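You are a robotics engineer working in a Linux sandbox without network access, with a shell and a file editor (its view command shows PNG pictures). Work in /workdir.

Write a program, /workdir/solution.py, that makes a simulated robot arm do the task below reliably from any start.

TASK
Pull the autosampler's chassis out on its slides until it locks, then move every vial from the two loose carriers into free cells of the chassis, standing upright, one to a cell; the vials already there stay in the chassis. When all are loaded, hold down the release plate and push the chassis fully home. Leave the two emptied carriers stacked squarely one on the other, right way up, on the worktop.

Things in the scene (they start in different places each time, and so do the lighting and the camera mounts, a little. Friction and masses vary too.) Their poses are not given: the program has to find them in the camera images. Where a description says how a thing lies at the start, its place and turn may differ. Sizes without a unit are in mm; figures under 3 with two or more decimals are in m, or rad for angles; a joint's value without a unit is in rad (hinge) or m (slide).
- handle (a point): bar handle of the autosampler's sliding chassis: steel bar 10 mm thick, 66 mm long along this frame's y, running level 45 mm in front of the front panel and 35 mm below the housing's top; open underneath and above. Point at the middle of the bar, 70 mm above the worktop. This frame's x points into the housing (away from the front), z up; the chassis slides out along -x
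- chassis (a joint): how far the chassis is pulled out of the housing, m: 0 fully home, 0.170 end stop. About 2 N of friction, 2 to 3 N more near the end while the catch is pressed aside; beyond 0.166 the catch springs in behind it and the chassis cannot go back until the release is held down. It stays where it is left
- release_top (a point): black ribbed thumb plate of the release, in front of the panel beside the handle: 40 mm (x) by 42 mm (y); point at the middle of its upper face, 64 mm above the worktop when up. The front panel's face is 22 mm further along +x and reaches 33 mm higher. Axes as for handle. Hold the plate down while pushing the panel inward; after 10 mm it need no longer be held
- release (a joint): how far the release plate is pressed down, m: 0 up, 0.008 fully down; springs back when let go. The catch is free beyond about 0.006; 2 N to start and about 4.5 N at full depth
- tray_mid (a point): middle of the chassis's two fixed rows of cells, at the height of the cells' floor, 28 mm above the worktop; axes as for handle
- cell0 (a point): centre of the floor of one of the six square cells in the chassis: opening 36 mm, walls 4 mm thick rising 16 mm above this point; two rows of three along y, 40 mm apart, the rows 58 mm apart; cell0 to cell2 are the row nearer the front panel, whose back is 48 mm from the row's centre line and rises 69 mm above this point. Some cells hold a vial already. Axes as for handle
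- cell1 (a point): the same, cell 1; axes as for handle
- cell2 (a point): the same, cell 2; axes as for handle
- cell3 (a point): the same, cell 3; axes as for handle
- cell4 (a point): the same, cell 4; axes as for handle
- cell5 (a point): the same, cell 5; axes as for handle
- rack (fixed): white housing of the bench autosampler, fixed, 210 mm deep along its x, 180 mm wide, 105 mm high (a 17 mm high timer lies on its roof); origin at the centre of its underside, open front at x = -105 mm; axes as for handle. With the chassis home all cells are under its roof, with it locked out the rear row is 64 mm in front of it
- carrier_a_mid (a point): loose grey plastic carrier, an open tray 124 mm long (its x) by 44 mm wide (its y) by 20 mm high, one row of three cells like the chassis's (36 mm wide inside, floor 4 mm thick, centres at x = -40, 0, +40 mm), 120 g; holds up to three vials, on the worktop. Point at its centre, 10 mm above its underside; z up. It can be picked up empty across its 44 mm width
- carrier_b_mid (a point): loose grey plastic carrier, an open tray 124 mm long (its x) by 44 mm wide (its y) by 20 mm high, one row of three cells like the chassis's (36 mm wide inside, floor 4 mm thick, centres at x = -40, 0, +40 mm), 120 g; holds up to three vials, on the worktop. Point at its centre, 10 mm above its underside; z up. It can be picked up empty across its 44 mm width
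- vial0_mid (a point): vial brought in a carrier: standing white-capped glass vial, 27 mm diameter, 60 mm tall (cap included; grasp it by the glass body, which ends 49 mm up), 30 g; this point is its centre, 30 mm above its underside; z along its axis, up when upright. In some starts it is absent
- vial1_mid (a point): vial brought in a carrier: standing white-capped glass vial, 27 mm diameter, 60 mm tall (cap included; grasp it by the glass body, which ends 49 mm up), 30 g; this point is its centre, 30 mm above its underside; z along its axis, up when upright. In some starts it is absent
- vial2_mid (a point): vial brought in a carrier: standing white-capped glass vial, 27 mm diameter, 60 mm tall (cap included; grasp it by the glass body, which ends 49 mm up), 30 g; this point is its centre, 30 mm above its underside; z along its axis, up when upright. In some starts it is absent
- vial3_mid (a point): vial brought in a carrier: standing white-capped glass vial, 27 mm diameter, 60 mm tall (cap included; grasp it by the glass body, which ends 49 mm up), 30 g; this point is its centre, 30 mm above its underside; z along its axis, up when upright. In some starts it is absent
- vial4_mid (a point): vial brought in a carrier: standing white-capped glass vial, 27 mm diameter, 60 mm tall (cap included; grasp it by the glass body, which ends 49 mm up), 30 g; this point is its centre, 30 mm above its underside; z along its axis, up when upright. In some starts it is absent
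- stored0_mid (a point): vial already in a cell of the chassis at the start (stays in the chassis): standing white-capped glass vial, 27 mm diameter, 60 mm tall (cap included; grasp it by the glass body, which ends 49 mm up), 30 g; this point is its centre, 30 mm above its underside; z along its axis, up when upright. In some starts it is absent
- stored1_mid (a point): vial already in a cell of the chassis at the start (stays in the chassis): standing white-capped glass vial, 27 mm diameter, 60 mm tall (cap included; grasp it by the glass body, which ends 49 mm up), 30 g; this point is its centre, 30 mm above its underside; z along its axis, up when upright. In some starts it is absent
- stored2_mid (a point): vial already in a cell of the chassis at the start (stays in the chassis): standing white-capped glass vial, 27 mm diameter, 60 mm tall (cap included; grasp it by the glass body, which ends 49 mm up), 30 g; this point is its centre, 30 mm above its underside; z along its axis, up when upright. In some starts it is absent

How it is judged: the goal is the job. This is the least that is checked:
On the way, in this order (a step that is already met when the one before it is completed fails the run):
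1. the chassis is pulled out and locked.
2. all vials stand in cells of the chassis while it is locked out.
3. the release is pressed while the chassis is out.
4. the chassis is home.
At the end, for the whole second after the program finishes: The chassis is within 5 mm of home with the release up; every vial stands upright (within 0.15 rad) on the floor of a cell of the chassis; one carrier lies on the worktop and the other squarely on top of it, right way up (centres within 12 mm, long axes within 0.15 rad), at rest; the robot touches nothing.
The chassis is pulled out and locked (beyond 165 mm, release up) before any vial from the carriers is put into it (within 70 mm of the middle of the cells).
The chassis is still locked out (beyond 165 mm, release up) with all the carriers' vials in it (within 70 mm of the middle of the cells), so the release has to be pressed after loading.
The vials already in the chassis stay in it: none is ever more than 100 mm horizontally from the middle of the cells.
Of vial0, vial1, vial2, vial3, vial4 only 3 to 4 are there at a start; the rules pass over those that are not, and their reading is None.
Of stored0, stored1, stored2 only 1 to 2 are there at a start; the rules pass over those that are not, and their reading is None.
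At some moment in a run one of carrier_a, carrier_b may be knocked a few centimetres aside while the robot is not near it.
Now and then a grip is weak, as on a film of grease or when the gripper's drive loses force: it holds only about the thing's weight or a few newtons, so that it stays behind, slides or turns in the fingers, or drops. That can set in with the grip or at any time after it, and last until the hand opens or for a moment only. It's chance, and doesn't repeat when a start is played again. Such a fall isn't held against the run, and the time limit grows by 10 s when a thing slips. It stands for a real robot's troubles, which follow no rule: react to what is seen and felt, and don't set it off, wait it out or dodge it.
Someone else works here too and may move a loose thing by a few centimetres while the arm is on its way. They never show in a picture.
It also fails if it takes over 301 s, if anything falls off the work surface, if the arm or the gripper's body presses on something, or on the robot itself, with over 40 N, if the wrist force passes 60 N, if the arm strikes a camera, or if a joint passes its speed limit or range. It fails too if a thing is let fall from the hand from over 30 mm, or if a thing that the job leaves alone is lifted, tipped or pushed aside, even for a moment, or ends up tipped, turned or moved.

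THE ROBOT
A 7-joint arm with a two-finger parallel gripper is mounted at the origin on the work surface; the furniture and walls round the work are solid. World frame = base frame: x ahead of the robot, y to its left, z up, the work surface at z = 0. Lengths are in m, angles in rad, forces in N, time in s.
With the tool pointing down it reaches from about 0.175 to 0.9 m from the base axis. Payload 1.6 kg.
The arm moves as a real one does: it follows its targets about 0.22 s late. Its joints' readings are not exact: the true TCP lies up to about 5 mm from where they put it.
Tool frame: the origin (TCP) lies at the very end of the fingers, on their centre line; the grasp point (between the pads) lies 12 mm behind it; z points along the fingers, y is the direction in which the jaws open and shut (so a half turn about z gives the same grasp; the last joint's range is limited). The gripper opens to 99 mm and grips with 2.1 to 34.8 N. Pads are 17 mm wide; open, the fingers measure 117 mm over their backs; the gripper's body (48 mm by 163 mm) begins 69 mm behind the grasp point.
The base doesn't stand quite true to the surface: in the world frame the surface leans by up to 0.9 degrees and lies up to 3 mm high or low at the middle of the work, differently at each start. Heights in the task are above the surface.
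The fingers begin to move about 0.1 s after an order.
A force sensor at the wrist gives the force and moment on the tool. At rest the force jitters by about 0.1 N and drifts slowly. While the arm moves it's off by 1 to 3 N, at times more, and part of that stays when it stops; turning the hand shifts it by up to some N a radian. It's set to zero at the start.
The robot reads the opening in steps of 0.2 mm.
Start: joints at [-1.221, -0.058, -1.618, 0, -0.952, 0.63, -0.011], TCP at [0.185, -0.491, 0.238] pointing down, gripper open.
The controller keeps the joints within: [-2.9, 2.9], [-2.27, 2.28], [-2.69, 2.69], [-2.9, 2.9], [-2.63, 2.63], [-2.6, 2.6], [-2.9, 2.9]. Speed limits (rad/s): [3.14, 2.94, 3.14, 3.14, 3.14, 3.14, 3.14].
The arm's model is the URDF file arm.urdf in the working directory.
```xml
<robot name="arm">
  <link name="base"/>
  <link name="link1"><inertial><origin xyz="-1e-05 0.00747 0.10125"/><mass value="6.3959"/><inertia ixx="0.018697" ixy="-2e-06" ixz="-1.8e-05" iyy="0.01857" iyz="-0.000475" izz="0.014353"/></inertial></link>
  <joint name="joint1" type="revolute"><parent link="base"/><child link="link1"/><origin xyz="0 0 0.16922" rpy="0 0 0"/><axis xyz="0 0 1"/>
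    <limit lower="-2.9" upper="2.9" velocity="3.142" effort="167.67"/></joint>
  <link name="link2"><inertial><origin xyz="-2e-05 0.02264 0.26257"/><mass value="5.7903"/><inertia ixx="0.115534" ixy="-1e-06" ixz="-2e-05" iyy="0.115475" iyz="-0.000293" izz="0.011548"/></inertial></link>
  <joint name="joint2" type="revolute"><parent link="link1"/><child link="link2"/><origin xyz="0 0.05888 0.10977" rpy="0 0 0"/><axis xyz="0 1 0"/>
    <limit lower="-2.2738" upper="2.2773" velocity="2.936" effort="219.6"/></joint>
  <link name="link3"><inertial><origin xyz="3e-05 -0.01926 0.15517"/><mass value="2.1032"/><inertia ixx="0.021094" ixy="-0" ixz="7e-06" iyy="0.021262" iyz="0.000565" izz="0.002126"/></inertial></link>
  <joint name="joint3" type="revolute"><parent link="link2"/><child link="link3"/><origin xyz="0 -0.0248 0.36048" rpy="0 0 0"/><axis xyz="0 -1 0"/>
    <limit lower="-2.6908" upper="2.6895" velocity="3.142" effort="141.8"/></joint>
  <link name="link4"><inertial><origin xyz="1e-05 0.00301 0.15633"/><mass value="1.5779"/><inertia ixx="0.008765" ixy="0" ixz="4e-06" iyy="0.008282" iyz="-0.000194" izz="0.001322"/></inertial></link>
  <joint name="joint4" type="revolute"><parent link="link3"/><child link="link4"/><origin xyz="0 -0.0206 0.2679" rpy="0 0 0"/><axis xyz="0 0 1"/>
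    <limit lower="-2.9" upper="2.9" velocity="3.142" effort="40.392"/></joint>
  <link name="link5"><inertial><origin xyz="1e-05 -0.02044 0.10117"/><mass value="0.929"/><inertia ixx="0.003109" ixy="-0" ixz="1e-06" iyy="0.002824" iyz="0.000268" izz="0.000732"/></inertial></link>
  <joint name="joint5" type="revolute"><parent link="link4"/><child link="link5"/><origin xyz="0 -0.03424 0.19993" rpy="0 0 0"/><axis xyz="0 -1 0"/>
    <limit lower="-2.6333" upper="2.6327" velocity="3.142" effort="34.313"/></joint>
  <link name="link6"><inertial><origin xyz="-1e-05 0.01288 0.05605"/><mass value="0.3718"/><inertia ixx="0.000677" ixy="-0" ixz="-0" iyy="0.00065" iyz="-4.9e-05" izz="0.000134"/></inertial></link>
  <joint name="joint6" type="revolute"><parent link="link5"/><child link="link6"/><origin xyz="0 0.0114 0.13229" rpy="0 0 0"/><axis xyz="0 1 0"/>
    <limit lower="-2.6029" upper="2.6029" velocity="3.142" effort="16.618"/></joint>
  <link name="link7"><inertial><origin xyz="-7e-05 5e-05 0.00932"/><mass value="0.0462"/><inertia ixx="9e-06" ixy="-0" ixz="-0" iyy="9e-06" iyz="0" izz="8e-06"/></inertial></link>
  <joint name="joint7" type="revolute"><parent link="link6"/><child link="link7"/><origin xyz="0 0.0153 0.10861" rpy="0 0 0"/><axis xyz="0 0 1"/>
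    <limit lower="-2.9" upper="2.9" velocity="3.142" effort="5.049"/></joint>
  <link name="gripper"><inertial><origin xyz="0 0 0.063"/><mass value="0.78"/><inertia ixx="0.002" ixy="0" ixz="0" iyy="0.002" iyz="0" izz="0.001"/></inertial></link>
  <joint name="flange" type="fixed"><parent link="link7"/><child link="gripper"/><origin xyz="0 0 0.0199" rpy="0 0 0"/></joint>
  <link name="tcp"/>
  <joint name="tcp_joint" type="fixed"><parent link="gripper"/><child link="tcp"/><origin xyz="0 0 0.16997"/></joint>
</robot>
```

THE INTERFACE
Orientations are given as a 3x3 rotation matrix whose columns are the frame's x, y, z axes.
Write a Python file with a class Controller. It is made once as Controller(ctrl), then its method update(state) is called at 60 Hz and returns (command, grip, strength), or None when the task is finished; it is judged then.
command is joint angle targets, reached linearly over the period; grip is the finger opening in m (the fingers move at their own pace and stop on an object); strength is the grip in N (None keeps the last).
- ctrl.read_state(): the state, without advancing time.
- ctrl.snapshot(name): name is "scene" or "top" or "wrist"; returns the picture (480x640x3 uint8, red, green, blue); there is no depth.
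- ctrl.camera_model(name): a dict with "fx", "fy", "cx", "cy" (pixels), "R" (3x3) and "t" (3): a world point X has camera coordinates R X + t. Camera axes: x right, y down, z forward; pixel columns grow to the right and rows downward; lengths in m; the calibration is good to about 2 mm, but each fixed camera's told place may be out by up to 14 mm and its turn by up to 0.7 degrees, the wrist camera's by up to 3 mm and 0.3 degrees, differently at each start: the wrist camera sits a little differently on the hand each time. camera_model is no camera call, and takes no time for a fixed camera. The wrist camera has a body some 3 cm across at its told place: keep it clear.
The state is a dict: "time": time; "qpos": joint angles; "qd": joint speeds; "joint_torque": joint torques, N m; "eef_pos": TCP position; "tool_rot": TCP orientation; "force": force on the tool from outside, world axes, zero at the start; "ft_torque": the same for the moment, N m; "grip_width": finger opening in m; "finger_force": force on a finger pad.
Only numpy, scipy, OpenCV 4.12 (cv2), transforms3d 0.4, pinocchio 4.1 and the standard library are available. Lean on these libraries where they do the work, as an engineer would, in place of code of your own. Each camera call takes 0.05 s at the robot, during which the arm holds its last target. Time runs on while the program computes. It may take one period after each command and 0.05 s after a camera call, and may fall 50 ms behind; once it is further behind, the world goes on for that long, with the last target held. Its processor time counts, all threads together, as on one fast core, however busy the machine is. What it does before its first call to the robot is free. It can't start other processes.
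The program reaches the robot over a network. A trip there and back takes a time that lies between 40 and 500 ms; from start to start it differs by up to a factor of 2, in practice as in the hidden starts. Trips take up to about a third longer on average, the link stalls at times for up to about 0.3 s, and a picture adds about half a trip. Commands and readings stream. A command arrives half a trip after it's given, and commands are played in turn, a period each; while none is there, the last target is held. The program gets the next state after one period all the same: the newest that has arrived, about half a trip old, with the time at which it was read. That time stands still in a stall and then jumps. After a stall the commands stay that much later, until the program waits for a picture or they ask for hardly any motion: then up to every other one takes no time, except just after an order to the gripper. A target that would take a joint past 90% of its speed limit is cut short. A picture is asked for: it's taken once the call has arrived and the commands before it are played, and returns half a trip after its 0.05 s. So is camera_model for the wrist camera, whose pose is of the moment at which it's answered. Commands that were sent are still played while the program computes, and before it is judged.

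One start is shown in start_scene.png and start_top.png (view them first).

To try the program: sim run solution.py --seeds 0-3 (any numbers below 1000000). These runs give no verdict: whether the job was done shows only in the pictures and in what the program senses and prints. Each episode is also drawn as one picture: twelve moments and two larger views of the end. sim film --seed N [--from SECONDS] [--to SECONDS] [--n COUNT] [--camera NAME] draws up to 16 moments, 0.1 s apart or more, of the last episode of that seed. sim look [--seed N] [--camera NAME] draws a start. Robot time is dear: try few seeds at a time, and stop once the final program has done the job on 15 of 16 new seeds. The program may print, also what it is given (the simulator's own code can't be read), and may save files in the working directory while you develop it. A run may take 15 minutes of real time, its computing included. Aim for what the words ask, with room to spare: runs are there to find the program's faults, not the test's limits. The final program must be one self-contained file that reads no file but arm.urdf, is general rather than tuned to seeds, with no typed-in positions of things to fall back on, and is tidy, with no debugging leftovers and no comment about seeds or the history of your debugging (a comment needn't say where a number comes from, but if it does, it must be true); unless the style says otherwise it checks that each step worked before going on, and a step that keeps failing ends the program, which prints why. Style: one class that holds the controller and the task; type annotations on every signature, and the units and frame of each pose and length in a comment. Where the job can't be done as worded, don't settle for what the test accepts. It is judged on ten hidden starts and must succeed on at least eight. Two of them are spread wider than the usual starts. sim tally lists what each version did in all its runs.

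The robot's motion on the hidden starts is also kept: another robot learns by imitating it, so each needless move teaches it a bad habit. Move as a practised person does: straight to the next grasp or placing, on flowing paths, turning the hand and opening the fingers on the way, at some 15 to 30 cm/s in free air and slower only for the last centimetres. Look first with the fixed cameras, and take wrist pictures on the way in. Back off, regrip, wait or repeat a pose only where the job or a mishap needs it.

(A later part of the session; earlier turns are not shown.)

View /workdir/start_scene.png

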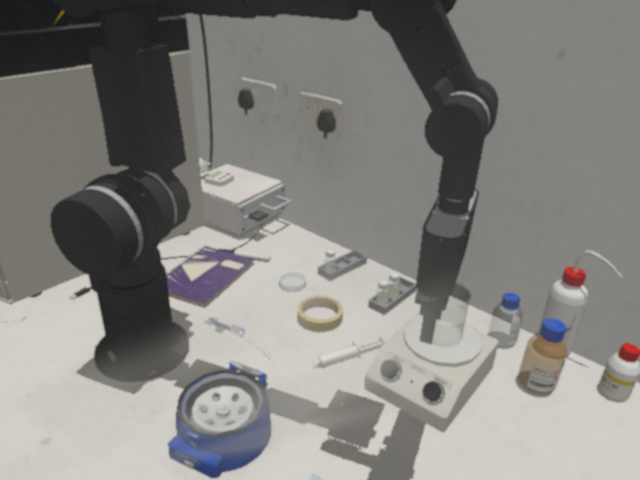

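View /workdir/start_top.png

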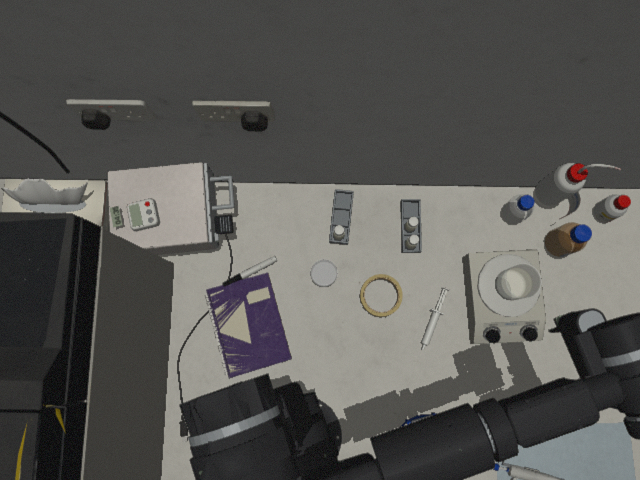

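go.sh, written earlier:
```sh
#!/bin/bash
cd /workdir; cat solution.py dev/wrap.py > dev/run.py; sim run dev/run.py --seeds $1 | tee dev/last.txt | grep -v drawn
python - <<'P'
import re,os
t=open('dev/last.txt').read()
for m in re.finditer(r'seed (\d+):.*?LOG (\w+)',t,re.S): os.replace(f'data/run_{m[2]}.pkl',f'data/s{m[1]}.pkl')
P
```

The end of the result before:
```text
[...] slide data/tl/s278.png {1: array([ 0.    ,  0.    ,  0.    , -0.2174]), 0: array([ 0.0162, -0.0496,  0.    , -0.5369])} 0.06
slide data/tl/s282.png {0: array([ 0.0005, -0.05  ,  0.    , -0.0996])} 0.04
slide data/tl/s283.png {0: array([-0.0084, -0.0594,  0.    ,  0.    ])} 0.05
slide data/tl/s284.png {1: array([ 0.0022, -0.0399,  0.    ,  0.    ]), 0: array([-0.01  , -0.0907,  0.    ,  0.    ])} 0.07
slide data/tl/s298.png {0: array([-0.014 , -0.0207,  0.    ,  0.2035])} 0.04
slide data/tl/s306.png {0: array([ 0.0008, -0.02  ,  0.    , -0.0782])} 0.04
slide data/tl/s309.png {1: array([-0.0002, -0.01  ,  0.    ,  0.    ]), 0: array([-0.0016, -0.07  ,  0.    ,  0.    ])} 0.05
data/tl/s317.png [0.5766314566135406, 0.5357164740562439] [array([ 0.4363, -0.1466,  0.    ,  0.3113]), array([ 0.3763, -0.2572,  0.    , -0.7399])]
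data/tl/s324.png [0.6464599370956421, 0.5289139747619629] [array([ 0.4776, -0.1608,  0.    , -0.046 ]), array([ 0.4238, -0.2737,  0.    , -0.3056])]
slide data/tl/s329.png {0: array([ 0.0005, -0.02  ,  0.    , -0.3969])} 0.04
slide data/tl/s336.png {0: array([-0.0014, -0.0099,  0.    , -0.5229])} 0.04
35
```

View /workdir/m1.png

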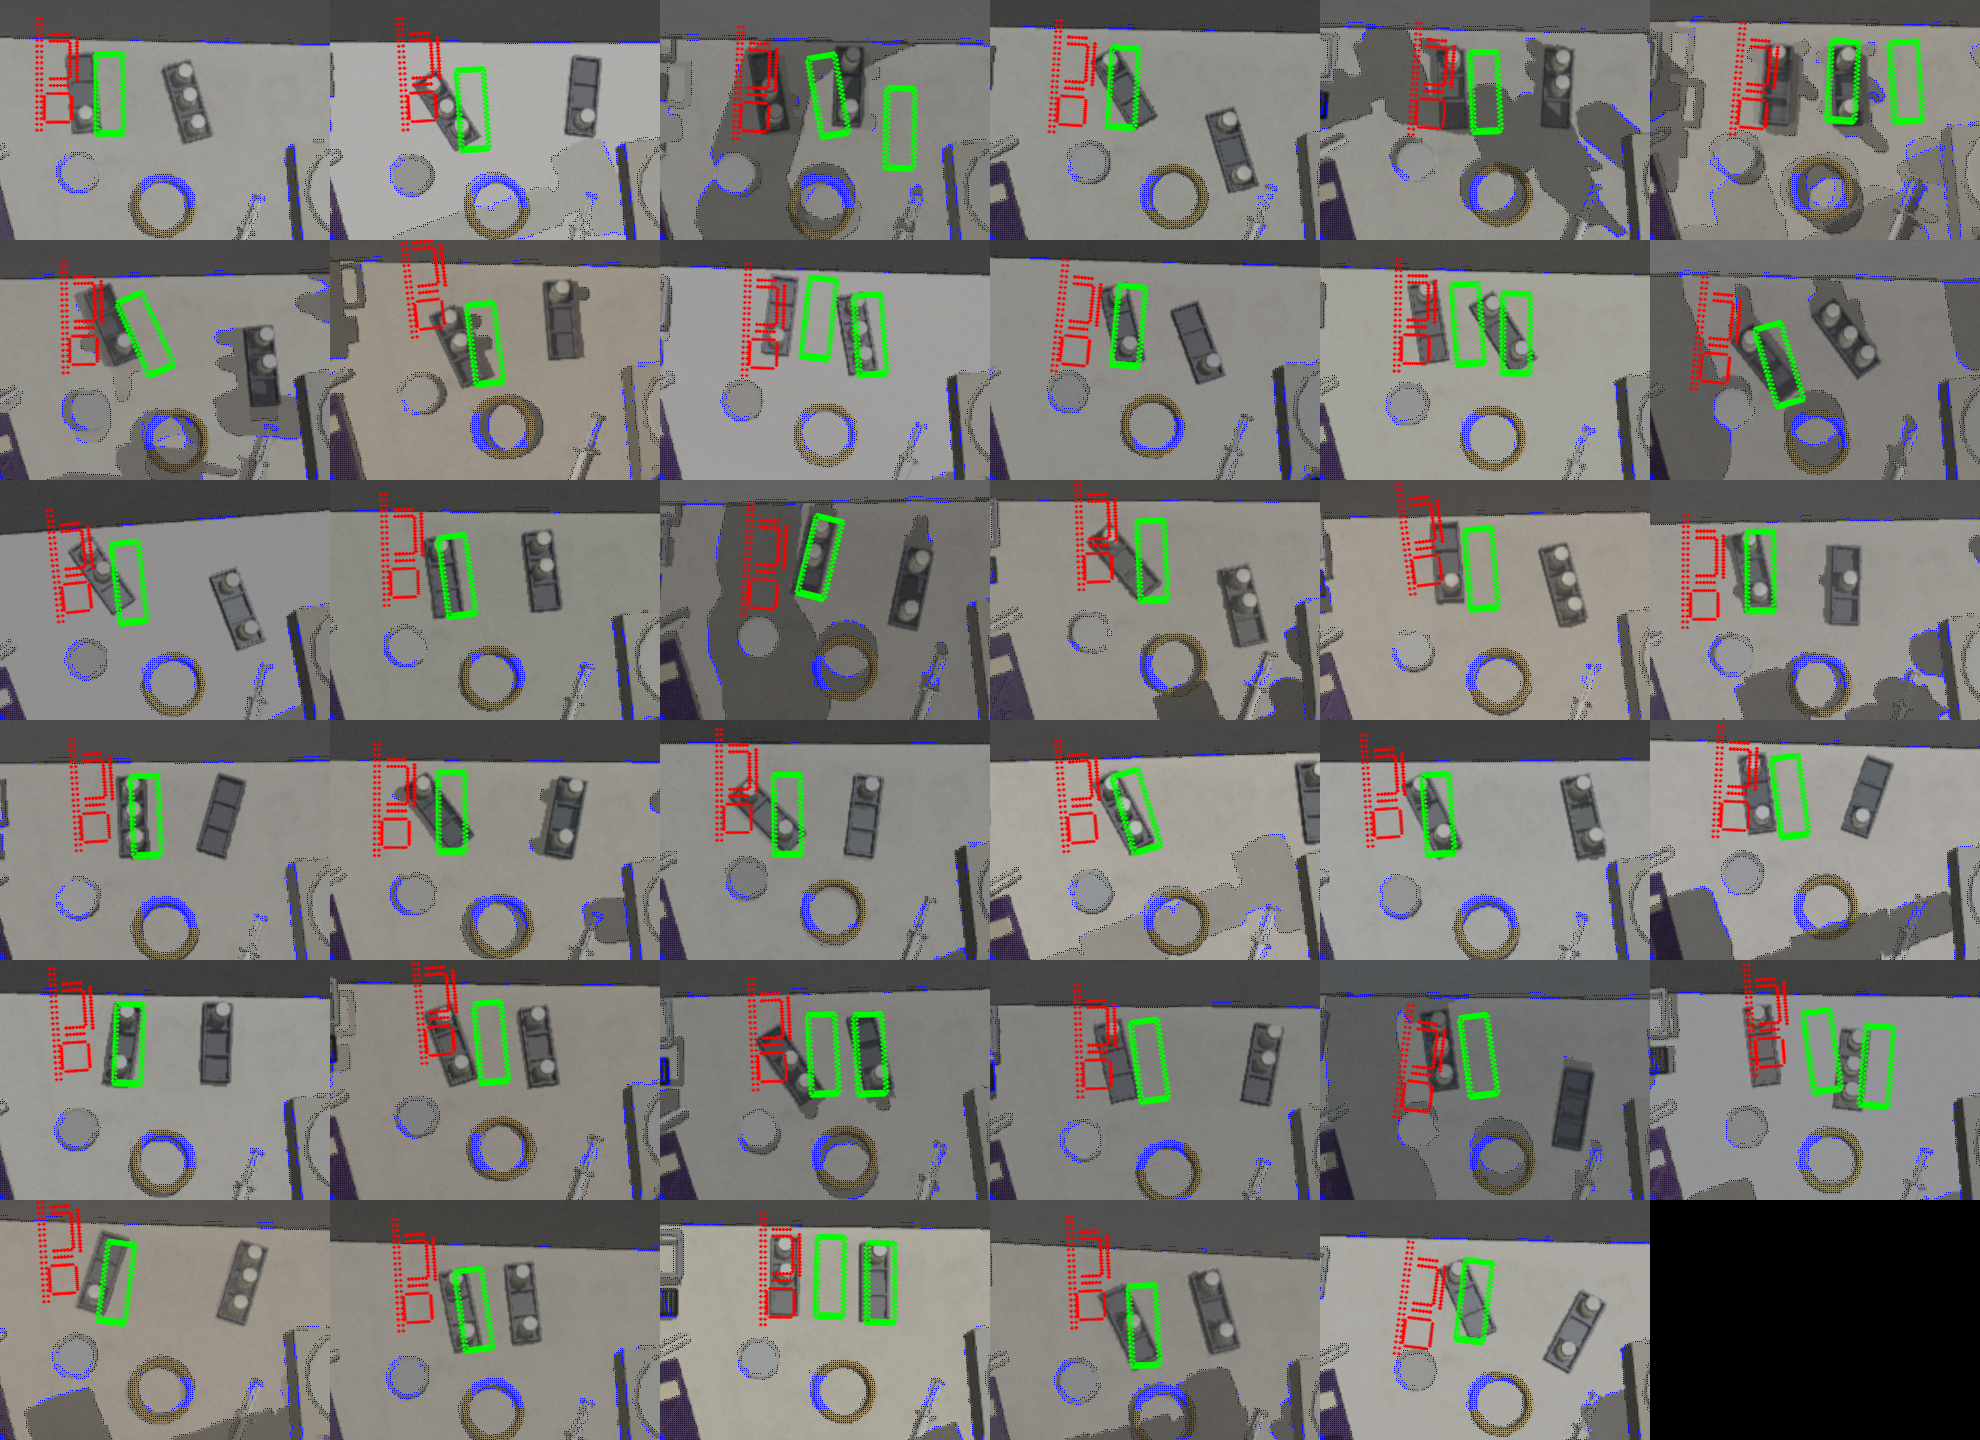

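```bash
cd /workdir; dev/go.sh 4,5,284,252,260,111
```

```text
seed 4: ran (55.97 s, 1.49 s of it while the program computed)
  peaks (forces smoothed over 0.04 s; joint_speed as a share of its limit): {'wrist_N': 16.26, 'joint_speed': 0.48}
  printed:
    LOG 56acc677
    Job done.
seed 5: ran (59.48 s, 1.36 s of it while the program computed)
  peaks (forces smoothed over 0.04 s; joint_speed as a share of its limit): {'wrist_N': 17.78, 'joint_speed': 0.29}; upsets: ['carrier_b knocked at 50.3 s']
  printed:
    LOG 6885e77f
    Job done.
seed 284: ran (68.52 s, 2.33 s of it while the program computed)
  peaks (forces smoothed over 0.04 s; joint_speed as a share of its limit): {'wrist_N': 20.27, 'joint_speed': 0.31}; upsets: ['carrier_b knocked at 22.6 s']
  printed:
    LOG 7d3c731a
    The carrier has moved; following it.
    Job done.
seed 252: ran (55.79 s, 1.69 s of it while the program computed)
  peaks (forces smoothed over 0.04 s; joint_speed as a share of its limit): {'wrist_N': 12.9, 'joint_speed': 0.32}; upsets: ['carrier_a knocked at 11.9 s']
  printed:
    LOG 0a841402
    The carrier has moved; following it.
    Job done.
seed 260: ran (69.92 s, 1.53 s of it while the program computed)
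  peaks (forces smoothed over 0.04 s; joint_speed as a share of its limit): {'wrist_N': 17.7, 'joint_speed': 0.41}
  printed:
    LOG f9755280
    The vial slipped from the fingers.
    The carrier did not come along.
    The carrier has moved; following it.
    Job done.
seed 111: ran (52.72 s, 1.45 s of it while the program computed)
  peaks (forces smoothed over 0.04 s; joint_speed as a share of its limit): {'wrist_N': 15.65, 'joint_speed': 0.34}; upsets: ['carrier_a knocked at 12.8 s']
  printed:
    LOG da1e7fe7
    The carrier has moved; following it.
    Job done.
6 run
```

```bash
cd /workdir; python dev/rep.py 260 | grep -v 'fit cap_edges vial_in' | sed -n '20,200p'; cp m1.png m2.png; python dev/rep.py 284 x >/dev/null; tail -7 dev/last.txt
```

View /workdir/m2.png

View /workdir/m1.png

```text
  9.78 empty_carrier/see_carrier/look/arrive/until                  [ 0.446  -0.1622  0.1062] w0.0336 prevpeak 15.4 [-0.1 -0.5 -0.7]
 10.52 PIC wrist see_carrier
          fit carrier_edges locate_carrier [ 0.443  -0.2219  0.0025  0.1315] d [ 0.6 -3.9  4.4  9.2] 0.77
 10.24 empty_carrier/pick_vial/take/move                            [ 0.4286 -0.2173  0.104 ] w0.0399 prevpeak 3.7 [-0.2 -0.9 -0.5]
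 11.57 empty_carrier/pick_vial/take/arrive/until                    [ 0.4814 -0.2182  0.0698] w0.0399 prevpeak 1.9 [ 1.1 -0.7 -0.2]
 11.89 empty_carrier/pick_vial/take/close/until                     [ 0.4835 -0.218   0.039 ] w0.0399 prevpeak 1.3 [-0.3 -0.1 -0.2]
 12.22 empty_carrier/place_vial/move                                [ 0.4848 -0.2184  0.0371] w0.0263 prevpeak 0.8 [-0.7 -0.8  1. ]
 14.28 empty_carrier/place_vial/look/arrive/until                   [0.4174 0.0612 0.1505] w0.0263 prevpeak 7.0 [ 0.1  0.6 -0.3]
 14.95 PIC wrist place_vial
          fit cap_edges held_vial [0.3998 0.11   0.179  0.    ] d [-0.7 -0.4  0.   0. ] 0.68
          fit open_edges see_cells [ 0.4801 -0.0289  0.      1.4614] d [-1.3 -1.1  1.9 -7.7] 0.74
 14.68 empty_carrier/place_vial/move                                [0.4042 0.1084 0.1492] w0.0263 prevpeak 1.7 [-0.3 -0.5 -0.1]
 16.41 empty_carrier/place_vial/until                               [0.4694 0.0748 0.0799] w0.0263 prevpeak 2.0 [-0.3 -0.7 -0.5]
 16.75 empty_carrier/place_vial/let_go/until                        [0.4698 0.0743 0.0603] w0.0263 prevpeak 1.4 [ 0.  -0.6 -0.3]
 17.02 empty_carrier/see_carrier/move                               [0.4702 0.0742 0.0582] w0.0295 prevpeak 0.7 [-0.4 -0.1 -0.1]
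 19.40 empty_carrier/see_carrier/look/arrive/until                  [ 0.4752 -0.3393  0.1085] w0.0399 prevpeak 2.1 [-1.2 -0.5  0. ]
 20.10 PIC wrist see_carrier
          fit carrier_edges locate_carrier [ 0.4909 -0.396  -0.0025  0.1043] d [ 1.5 -1.5 -0.6  0. ] 0.70
 19.85 empty_carrier/pick_vial/take/move                            [ 0.4747 -0.3933  0.1038] w0.0399 prevpeak 2.0 [-0.3 -0.2 -0.1]
 20.98 empty_carrier/pick_vial/take/arrive/until                    [ 0.4911 -0.395   0.069 ] w0.0399 prevpeak 1.6 [-0.1  0.1 -0.4]
 21.33 empty_carrier/pick_vial/take/close/until                     [ 0.4917 -0.3944  0.0344] w0.0399 prevpeak 1.2 [-0.1  0.2 -0.2]
 21.65 empty_carrier/place_vial/move                                [ 0.4926 -0.3949  0.032 ] w0.0272 prevpeak 0.6 [ 0.  -0.1  0.4]
 22.27 empty_carrier/see_carrier/move                               [ 0.4919 -0.3938  0.0647] w0.0105 prevpeak 6.4 [-0.1 -1.5 -0. ]
 22.83 empty_carrier/see_carrier/look/arrive/until                  [ 0.4884 -0.3895  0.1282] w0.0397 prevpeak 2.0 [0.7 0.4 0.1]
 23.38 PIC wrist see_carrier
          fit carrier_edges locate_carrier [ 0.49   -0.3966  0.005   0.1073] d [-0.9 -0.6  7.5  3.1] 0.77
 23.13 empty_carrier/pick_vial/take/move                            [ 0.4767 -0.3959  0.1046] w0.0399 prevpeak 1.4 [ 0.2 -1.3 -0.5]
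 24.27 empty_carrier/pick_vial/take/arrive/until                    [ 0.492  -0.3948  0.0742] w0.0399 prevpeak 1.4 [ 0.4 -0.1  1.4]
 24.57 empty_carrier/pick_vial/take/close/until                     [ 0.4922 -0.3939  0.0422] w0.0399 prevpeak 1.5 [-0.3 -1.1  0.2]
 24.91 empty_carrier/place_vial/move                                [ 0.4935 -0.3948  0.0397] w0.0263 prevpeak 1.2 [-0.2  0.2  1.1]
 27.52 empty_carrier/place_vial/look/arrive/until                   [0.5101 0.0393 0.1534] w0.0263 prevpeak 6.5 [-0.5  0.4 -0.2]
 28.36 PIC wrist place_vial
          fit cap_edges held_vial [0.5092 0.1272 0.1828 0.    ] d [-0.1  0.1  0.   0. ] 0.64
 28.11 empty_carrier/place_vial/move                                [0.5123 0.1247 0.1524] w0.0263 prevpeak 1.9 [-0.3 -0.7  0.3]
 29.32 empty_carrier/place_vial/until                               [0.5149 0.1265 0.0767] w0.0263 prevpeak 1.8 [ 0.4 -0.6 -0.8]
 29.64 empty_carrier/place_vial/let_go/until                        [0.5155 0.1269 0.0602] w0.0263 prevpeak 1.6 [-0.3 -0.3 -0.8]
 29.93 empty_carrier/see_carrier/move                               [0.5158 0.1271 0.0582] w0.0295 prevpeak 0.9 [-0.2 -0.3  0.1]
 32.52 empty_carrier/see_carrier/look/arrive/until                  [ 0.4802 -0.3444  0.114 ] w0.0399 prevpeak 3.1 [ 1.  -0.2  0.3]
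 33.23 PIC wrist see_carrier
          fit carrier_edges locate_carrier [ 0.4895 -0.3969  0.0056  0.1073] d [-0.4 -0.3  0.6  0. ] 0.79
 32.96 empty_carrier/pick_vial/take/move                            [ 0.4754 -0.3954  0.1105] w0.0399 prevpeak 2.0 [-0.2 -0.1 -0. ]
 34.27 empty_carrier/pick_vial/take/arrive/until                    [ 0.5281 -0.3942  0.0735] w0.0399 prevpeak 2.1 [-0.4 -1.1  1.3]
 34.57 empty_carrier/pick_vial/take/close/until                     [ 0.5299 -0.3938  0.0425] w0.0399 prevpeak 1.8 [-0.2 -0.1  0.4]
 34.90 empty_carrier/place_vial/move                                [ 0.5315 -0.3943  0.0405] w0.0263 prevpeak 0.7 [-0.3 -0.3  1.6]
 37.46 empty_carrier/place_vial/look/arrive/until                   [0.4399 0.0278 0.1544] w0.0263 prevpeak 7.2 [-0.7  0.4  0.1]
 38.16 PIC wrist place_vial
          fit cap_edges held_vial [0.4236 0.0775 0.1827 0.    ] d [ 0.4 -0.8  0.   0. ] 0.61
 37.89 empty_carrier/place_vial/move                                [0.4277 0.0766 0.1535] w0.0263 prevpeak 1.4 [-0.3 -0.3 -0.2]
 39.14 empty_carrier/place_vial/until                               [0.4299 0.079  0.0875] w0.0263 prevpeak 2.0 [-0.5 -0.2 -0.6]
 39.55 empty_carrier/place_vial/let_go/until                        [0.4295 0.0789 0.0604] w0.0263 prevpeak 1.6 [ 0.3 -0.6 -0.7]
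 39.80 check_load/move                                              [0.4299 0.0791 0.0584] w0.0274 prevpeak 0.9 [-0.3 -0.4 -0. ]
 40.66 check_load/look/arrive/until                                 [0.4241 0.0877 0.1307] w0.0399 prevpeak 2.4 [ 0.  -0.9  0.9]
 41.28 PIC wrist check_load
          fit open_edges see_cells [ 0.4801 -0.029  -0.0006  1.4614] d [ 0.1 -0.1 -0.6  0. ] 0.67
 41.02 close_chassis/move                                           [0.4049 0.109  0.1494] w0.0201 prevpeak 1.3 [-0.3 -0.2  0.3]
 42.58 close_chassis/arrive/until                                   [ 0.4125 -0.0063  0.1052] w0.0201 prevpeak 2.2 [ 0.6 -0.2  0.9]
 42.89 close_chassis/press_release/feel                             [0.412  0.0004 0.0725] w0.0201 prevpeak 1.8 [-0.9 -0.3 -0.7]
 44.25 close_chassis/press_release/move                             [0.4137 0.0015 0.0591] w0.0201 prevpeak 6.2 [ 1.7 -1.7  5.9]
 44.33 close_chassis/feel                                           [0.4137 0.0014 0.059 ] w0.0201 prevpeak 7.6 [ 1.1 -1.6  7.6]
 45.55 close_chassis/move                                           [0.4153 0.0194 0.059 ] w0.0201 prevpeak 10.6 [ 1.9 -2.6  5.2]
 46.89 close_chassis/feel                                           [0.4262 0.1509 0.068 ] w0.0201 prevpeak 8.5 [-2.3 -2.8 -1.1]
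 47.48 stack_carriers/see_carrier/move                              [0.4316 0.1744 0.0703] w0.0199 prevpeak 9.2 [-1.7 -9.9  1.3]
 49.52 stack_carriers/see_carrier/look/arrive/until                 [ 0.4299 -0.1074  0.1108] w0.0230 prevpeak 12.9 [-0.1 -0.6 -0.1]
 50.40 PIC wrist see_carrier
          fit carrier_edges locate_carrier [ 0.4433 -0.2221  0.0025  0.1346] d [ 0.2 -0.3  0.   3.1] 0.83
 50.17 stack_carriers/take/move                                     [ 0.4284 -0.2211  0.1074] w0.0600 prevpeak 2.4 [-0.4 -0.6 -0.3]
 51.27 stack_carriers/take/arrive/until                             [ 0.443  -0.2218  0.0521] w0.0600 prevpeak 1.6 [-0.1 -0.3 -0.5]
 51.60 stack_carriers/take/close/until                              [ 0.4458 -0.2206  0.0145] w0.0600 prevpeak 1.7 [-0.6 -0.5 -0.7]
 51.94 stack_carriers/set_on_lower/move                             [ 0.4474 -0.222   0.0124] w0.0454 prevpeak 1.1 [ 0.1 -0.3  0.1]
 52.48 stack_carriers/set_on_lower/look/arrive/until                [ 0.4451 -0.2209  0.0255] w0.0408 prevpeak 9.5 [-0.8 -1.5 -0.9]
 53.22 PIC wrist set_on_lower
 52.98 stack_carriers/let_go/until                                  [ 0.4511 -0.2472  0.0599] w0.0004 prevpeak 2.0 [-0.5 -0.4 -0.3]
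 53.55 stack_carriers/see_carrier/move                              [ 0.4519 -0.2489  0.0622] w0.0036 prevpeak 0.7 [-0.  -0.6  0. ]
 54.11 stack_carriers/see_carrier/look/arrive/until                 [ 0.4519 -0.2489  0.0673] w0.0579 prevpeak 1.3 [ 0.2 -0.6 -0.2]
 55.10 PIC wrist see_carrier
          fit carrier_edges locate_carrier [ 0.4416 -0.2142  0.0031  0.1161] d [ -1.7   8.    0.6 -18.4] 0.84
 54.72 stack_carriers/take/move                                     [ 0.4304 -0.2262  0.1072] w0.0600 prevpeak 1.9 [-0.7 -0.4  0. ]
 55.96 stack_carriers/take/arrive/until                             [ 0.4422 -0.2151  0.0491] w0.0600 prevpeak 1.7 [ 0.1 -0.1 -0.3]
 56.27 stack_carriers/take/close/until                              [ 0.4438 -0.2127  0.0144] w0.0600 prevpeak 1.3 [-0.2 -0.6 -0.4]
 56.61 stack_carriers/set_on_lower/move                             [ 0.4457 -0.2139  0.013 ] w0.0439 prevpeak 1.0 [-1.2 -0.2  3.6]
 57.67 stack_carriers/set_on_lower/look/arrive/until                [ 0.4593 -0.2841  0.0666] w0.0439 prevpeak 10.4 [-0.4 -0.5 -3.2]
 58.33 PIC wrist set_on_lower
          fit carrier_edges set_on_lower [ 0.4619 -0.3276  0.0622  0.1104] d [-1.2 -0.5  0.   3.1] 0.50
          fit carrier_edges locate_carrier [ 0.489  -0.3966  0.005   0.1012] d [-0.5  0.3 -0.6 -6.1] 0.79
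 58.07 stack_carriers/set_on_lower/move                             [ 0.4665 -0.3264  0.07  ] w0.0439 prevpeak 3.2 [-0.2  0.1 -1.1]
 59.39 stack_carriers/set_on_lower/until                            [ 0.4926 -0.3938  0.0498] w0.0493 prevpeak 19.0 [-0.6 -0.7 -0.7]
 59.57 stack_carriers/let_go/until                                  [ 0.4932 -0.395   0.0409] w0.0493 prevpeak 1.7 [-1.2  0.8  5.6]
 59.85 stack_carriers/see_carrier/move                              [ 0.495  -0.3964  0.0373] w0.0520 prevpeak 16.0 [-0.2 -0.6  0.1]
 60.58 stack_carriers/see_carrier/look/arrive/until                 [ 0.4877 -0.3966  0.0857] w0.0581 prevpeak 1.8 [-0.2 -0.7  0.5]
 61.23 PIC wrist see_carrier
          fit carrier_edges locate_carrier [ 0.4764 -0.3955  0.0244 -0.0832] d [ -12.6    1.    -0.6 -184.4] 0.45
          fit carrier_edges locate_carrier [ 0.4777 -0.3944  0.0262 -0.1446] d [ -11.4    2.2    1.3 -245.8] 0.66
 60.96 stack_carriers/see_carrier/move                              [ 0.4754 -0.3983  0.1276] w0.0600 prevpeak 1.9 [ 0.3 -0.2 -0.1]
 61.90 stack_carriers/see_carrier/look/arrive/until                 [ 0.4711 -0.3978  0.13  ] w0.0600 prevpeak 1.1 [0.4 0.1 0.1]
 62.36 PIC wrist see_carrier
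          fit carrier_edges locate_carrier [ 0.4774 -0.3944  0.0256 -0.16  ] d [ -0.3   0.   -0.6 -15.4] 0.69
 62.12 stack_carriers/take/move                                     [ 0.4651 -0.394   0.1314] w0.0600 prevpeak 1.6 [ 0.2  0.3 -0.7]
 63.24 stack_carriers/take/arrive/until                             [ 0.4779 -0.3941  0.0703] w0.0600 prevpeak 1.3 [-0.2 -0.3 -1.1]
 63.55 stack_carriers/take/close/until                              [ 0.4803 -0.3945  0.0379] w0.0600 prevpeak 1.5 [-0.4 -0.3 -0.8]
 63.88 stack_carriers/set_on_lower/move                             [ 0.4813 -0.3953  0.0356] w0.0439 prevpeak 1.0 [-1.   1.1  3.1]
 64.72 stack_carriers/set_on_lower/look/arrive/until                [ 0.4745 -0.3643  0.0642] w0.0439 prevpeak 7.3 [-0.8 -0.2 -1.6]
 65.47 PIC wrist set_on_lower
          fit carrier_edges set_on_lower [ 0.4646 -0.3306  0.0618  0.1227] d [-0.5 -0.5  0.  21.5] 0.50
          fit carrier_edges locate_carrier [ 0.489  -0.3964  0.0056  0.1012] d [0.  0.2 0.6 0. ] 0.67
 65.21 stack_carriers/set_on_lower/move                             [ 0.4688 -0.3305  0.0707] w0.0439 prevpeak 5.8 [ 5.9 -1.1 -0.9]
 66.53 stack_carriers/set_on_lower/until                            [ 0.4907 -0.3916  0.0488] w0.0439 prevpeak 6.1 [ 0.1 -0.2 -1.9]
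 66.89 stack_carriers/let_go/until                                  [ 0.4927 -0.395   0.0358] w0.0439 prevpeak 2.0 [ 0.1 -0.4 -1.5]
 67.16 stack_carriers/see_carrier/move                              [ 0.4937 -0.3959  0.0356] w0.0449 prevpeak 6.7 [-0.3 -1.1 -0.4]
 67.88 stack_carriers/see_carrier/look/arrive/until                 [ 0.4871 -0.3964  0.0863] w0.0581 prevpeak 1.6 [ 0.1 -0.7  0.8]
 68.50 PIC wrist see_carrier
          fit carrier_edges locate_carrier [ 0.4896 -0.3962  0.0262  0.095 ] d [ 0.5  0.2  0.6 -6.1] 0.84
 68.23                                                              [ 0.4756 -0.3982  0.1282] w0.0600 prevpeak 1.5 [-0.2 -0.4 -0.2]
seed 4 drawn, picture: /workdir/pics/film_20_4.png
seed 5 drawn, picture: /workdir/pics/film_20_5.png
seed 111 drawn, picture: /workdir/pics/film_20_111.png
seed 252 drawn, picture: /workdir/pics/film_20_252.png
seed 260 drawn, picture: /workdir/pics/film_20_260.png
seed 284 drawn, picture: /workdir/pics/film_20_284.png
6 run
```

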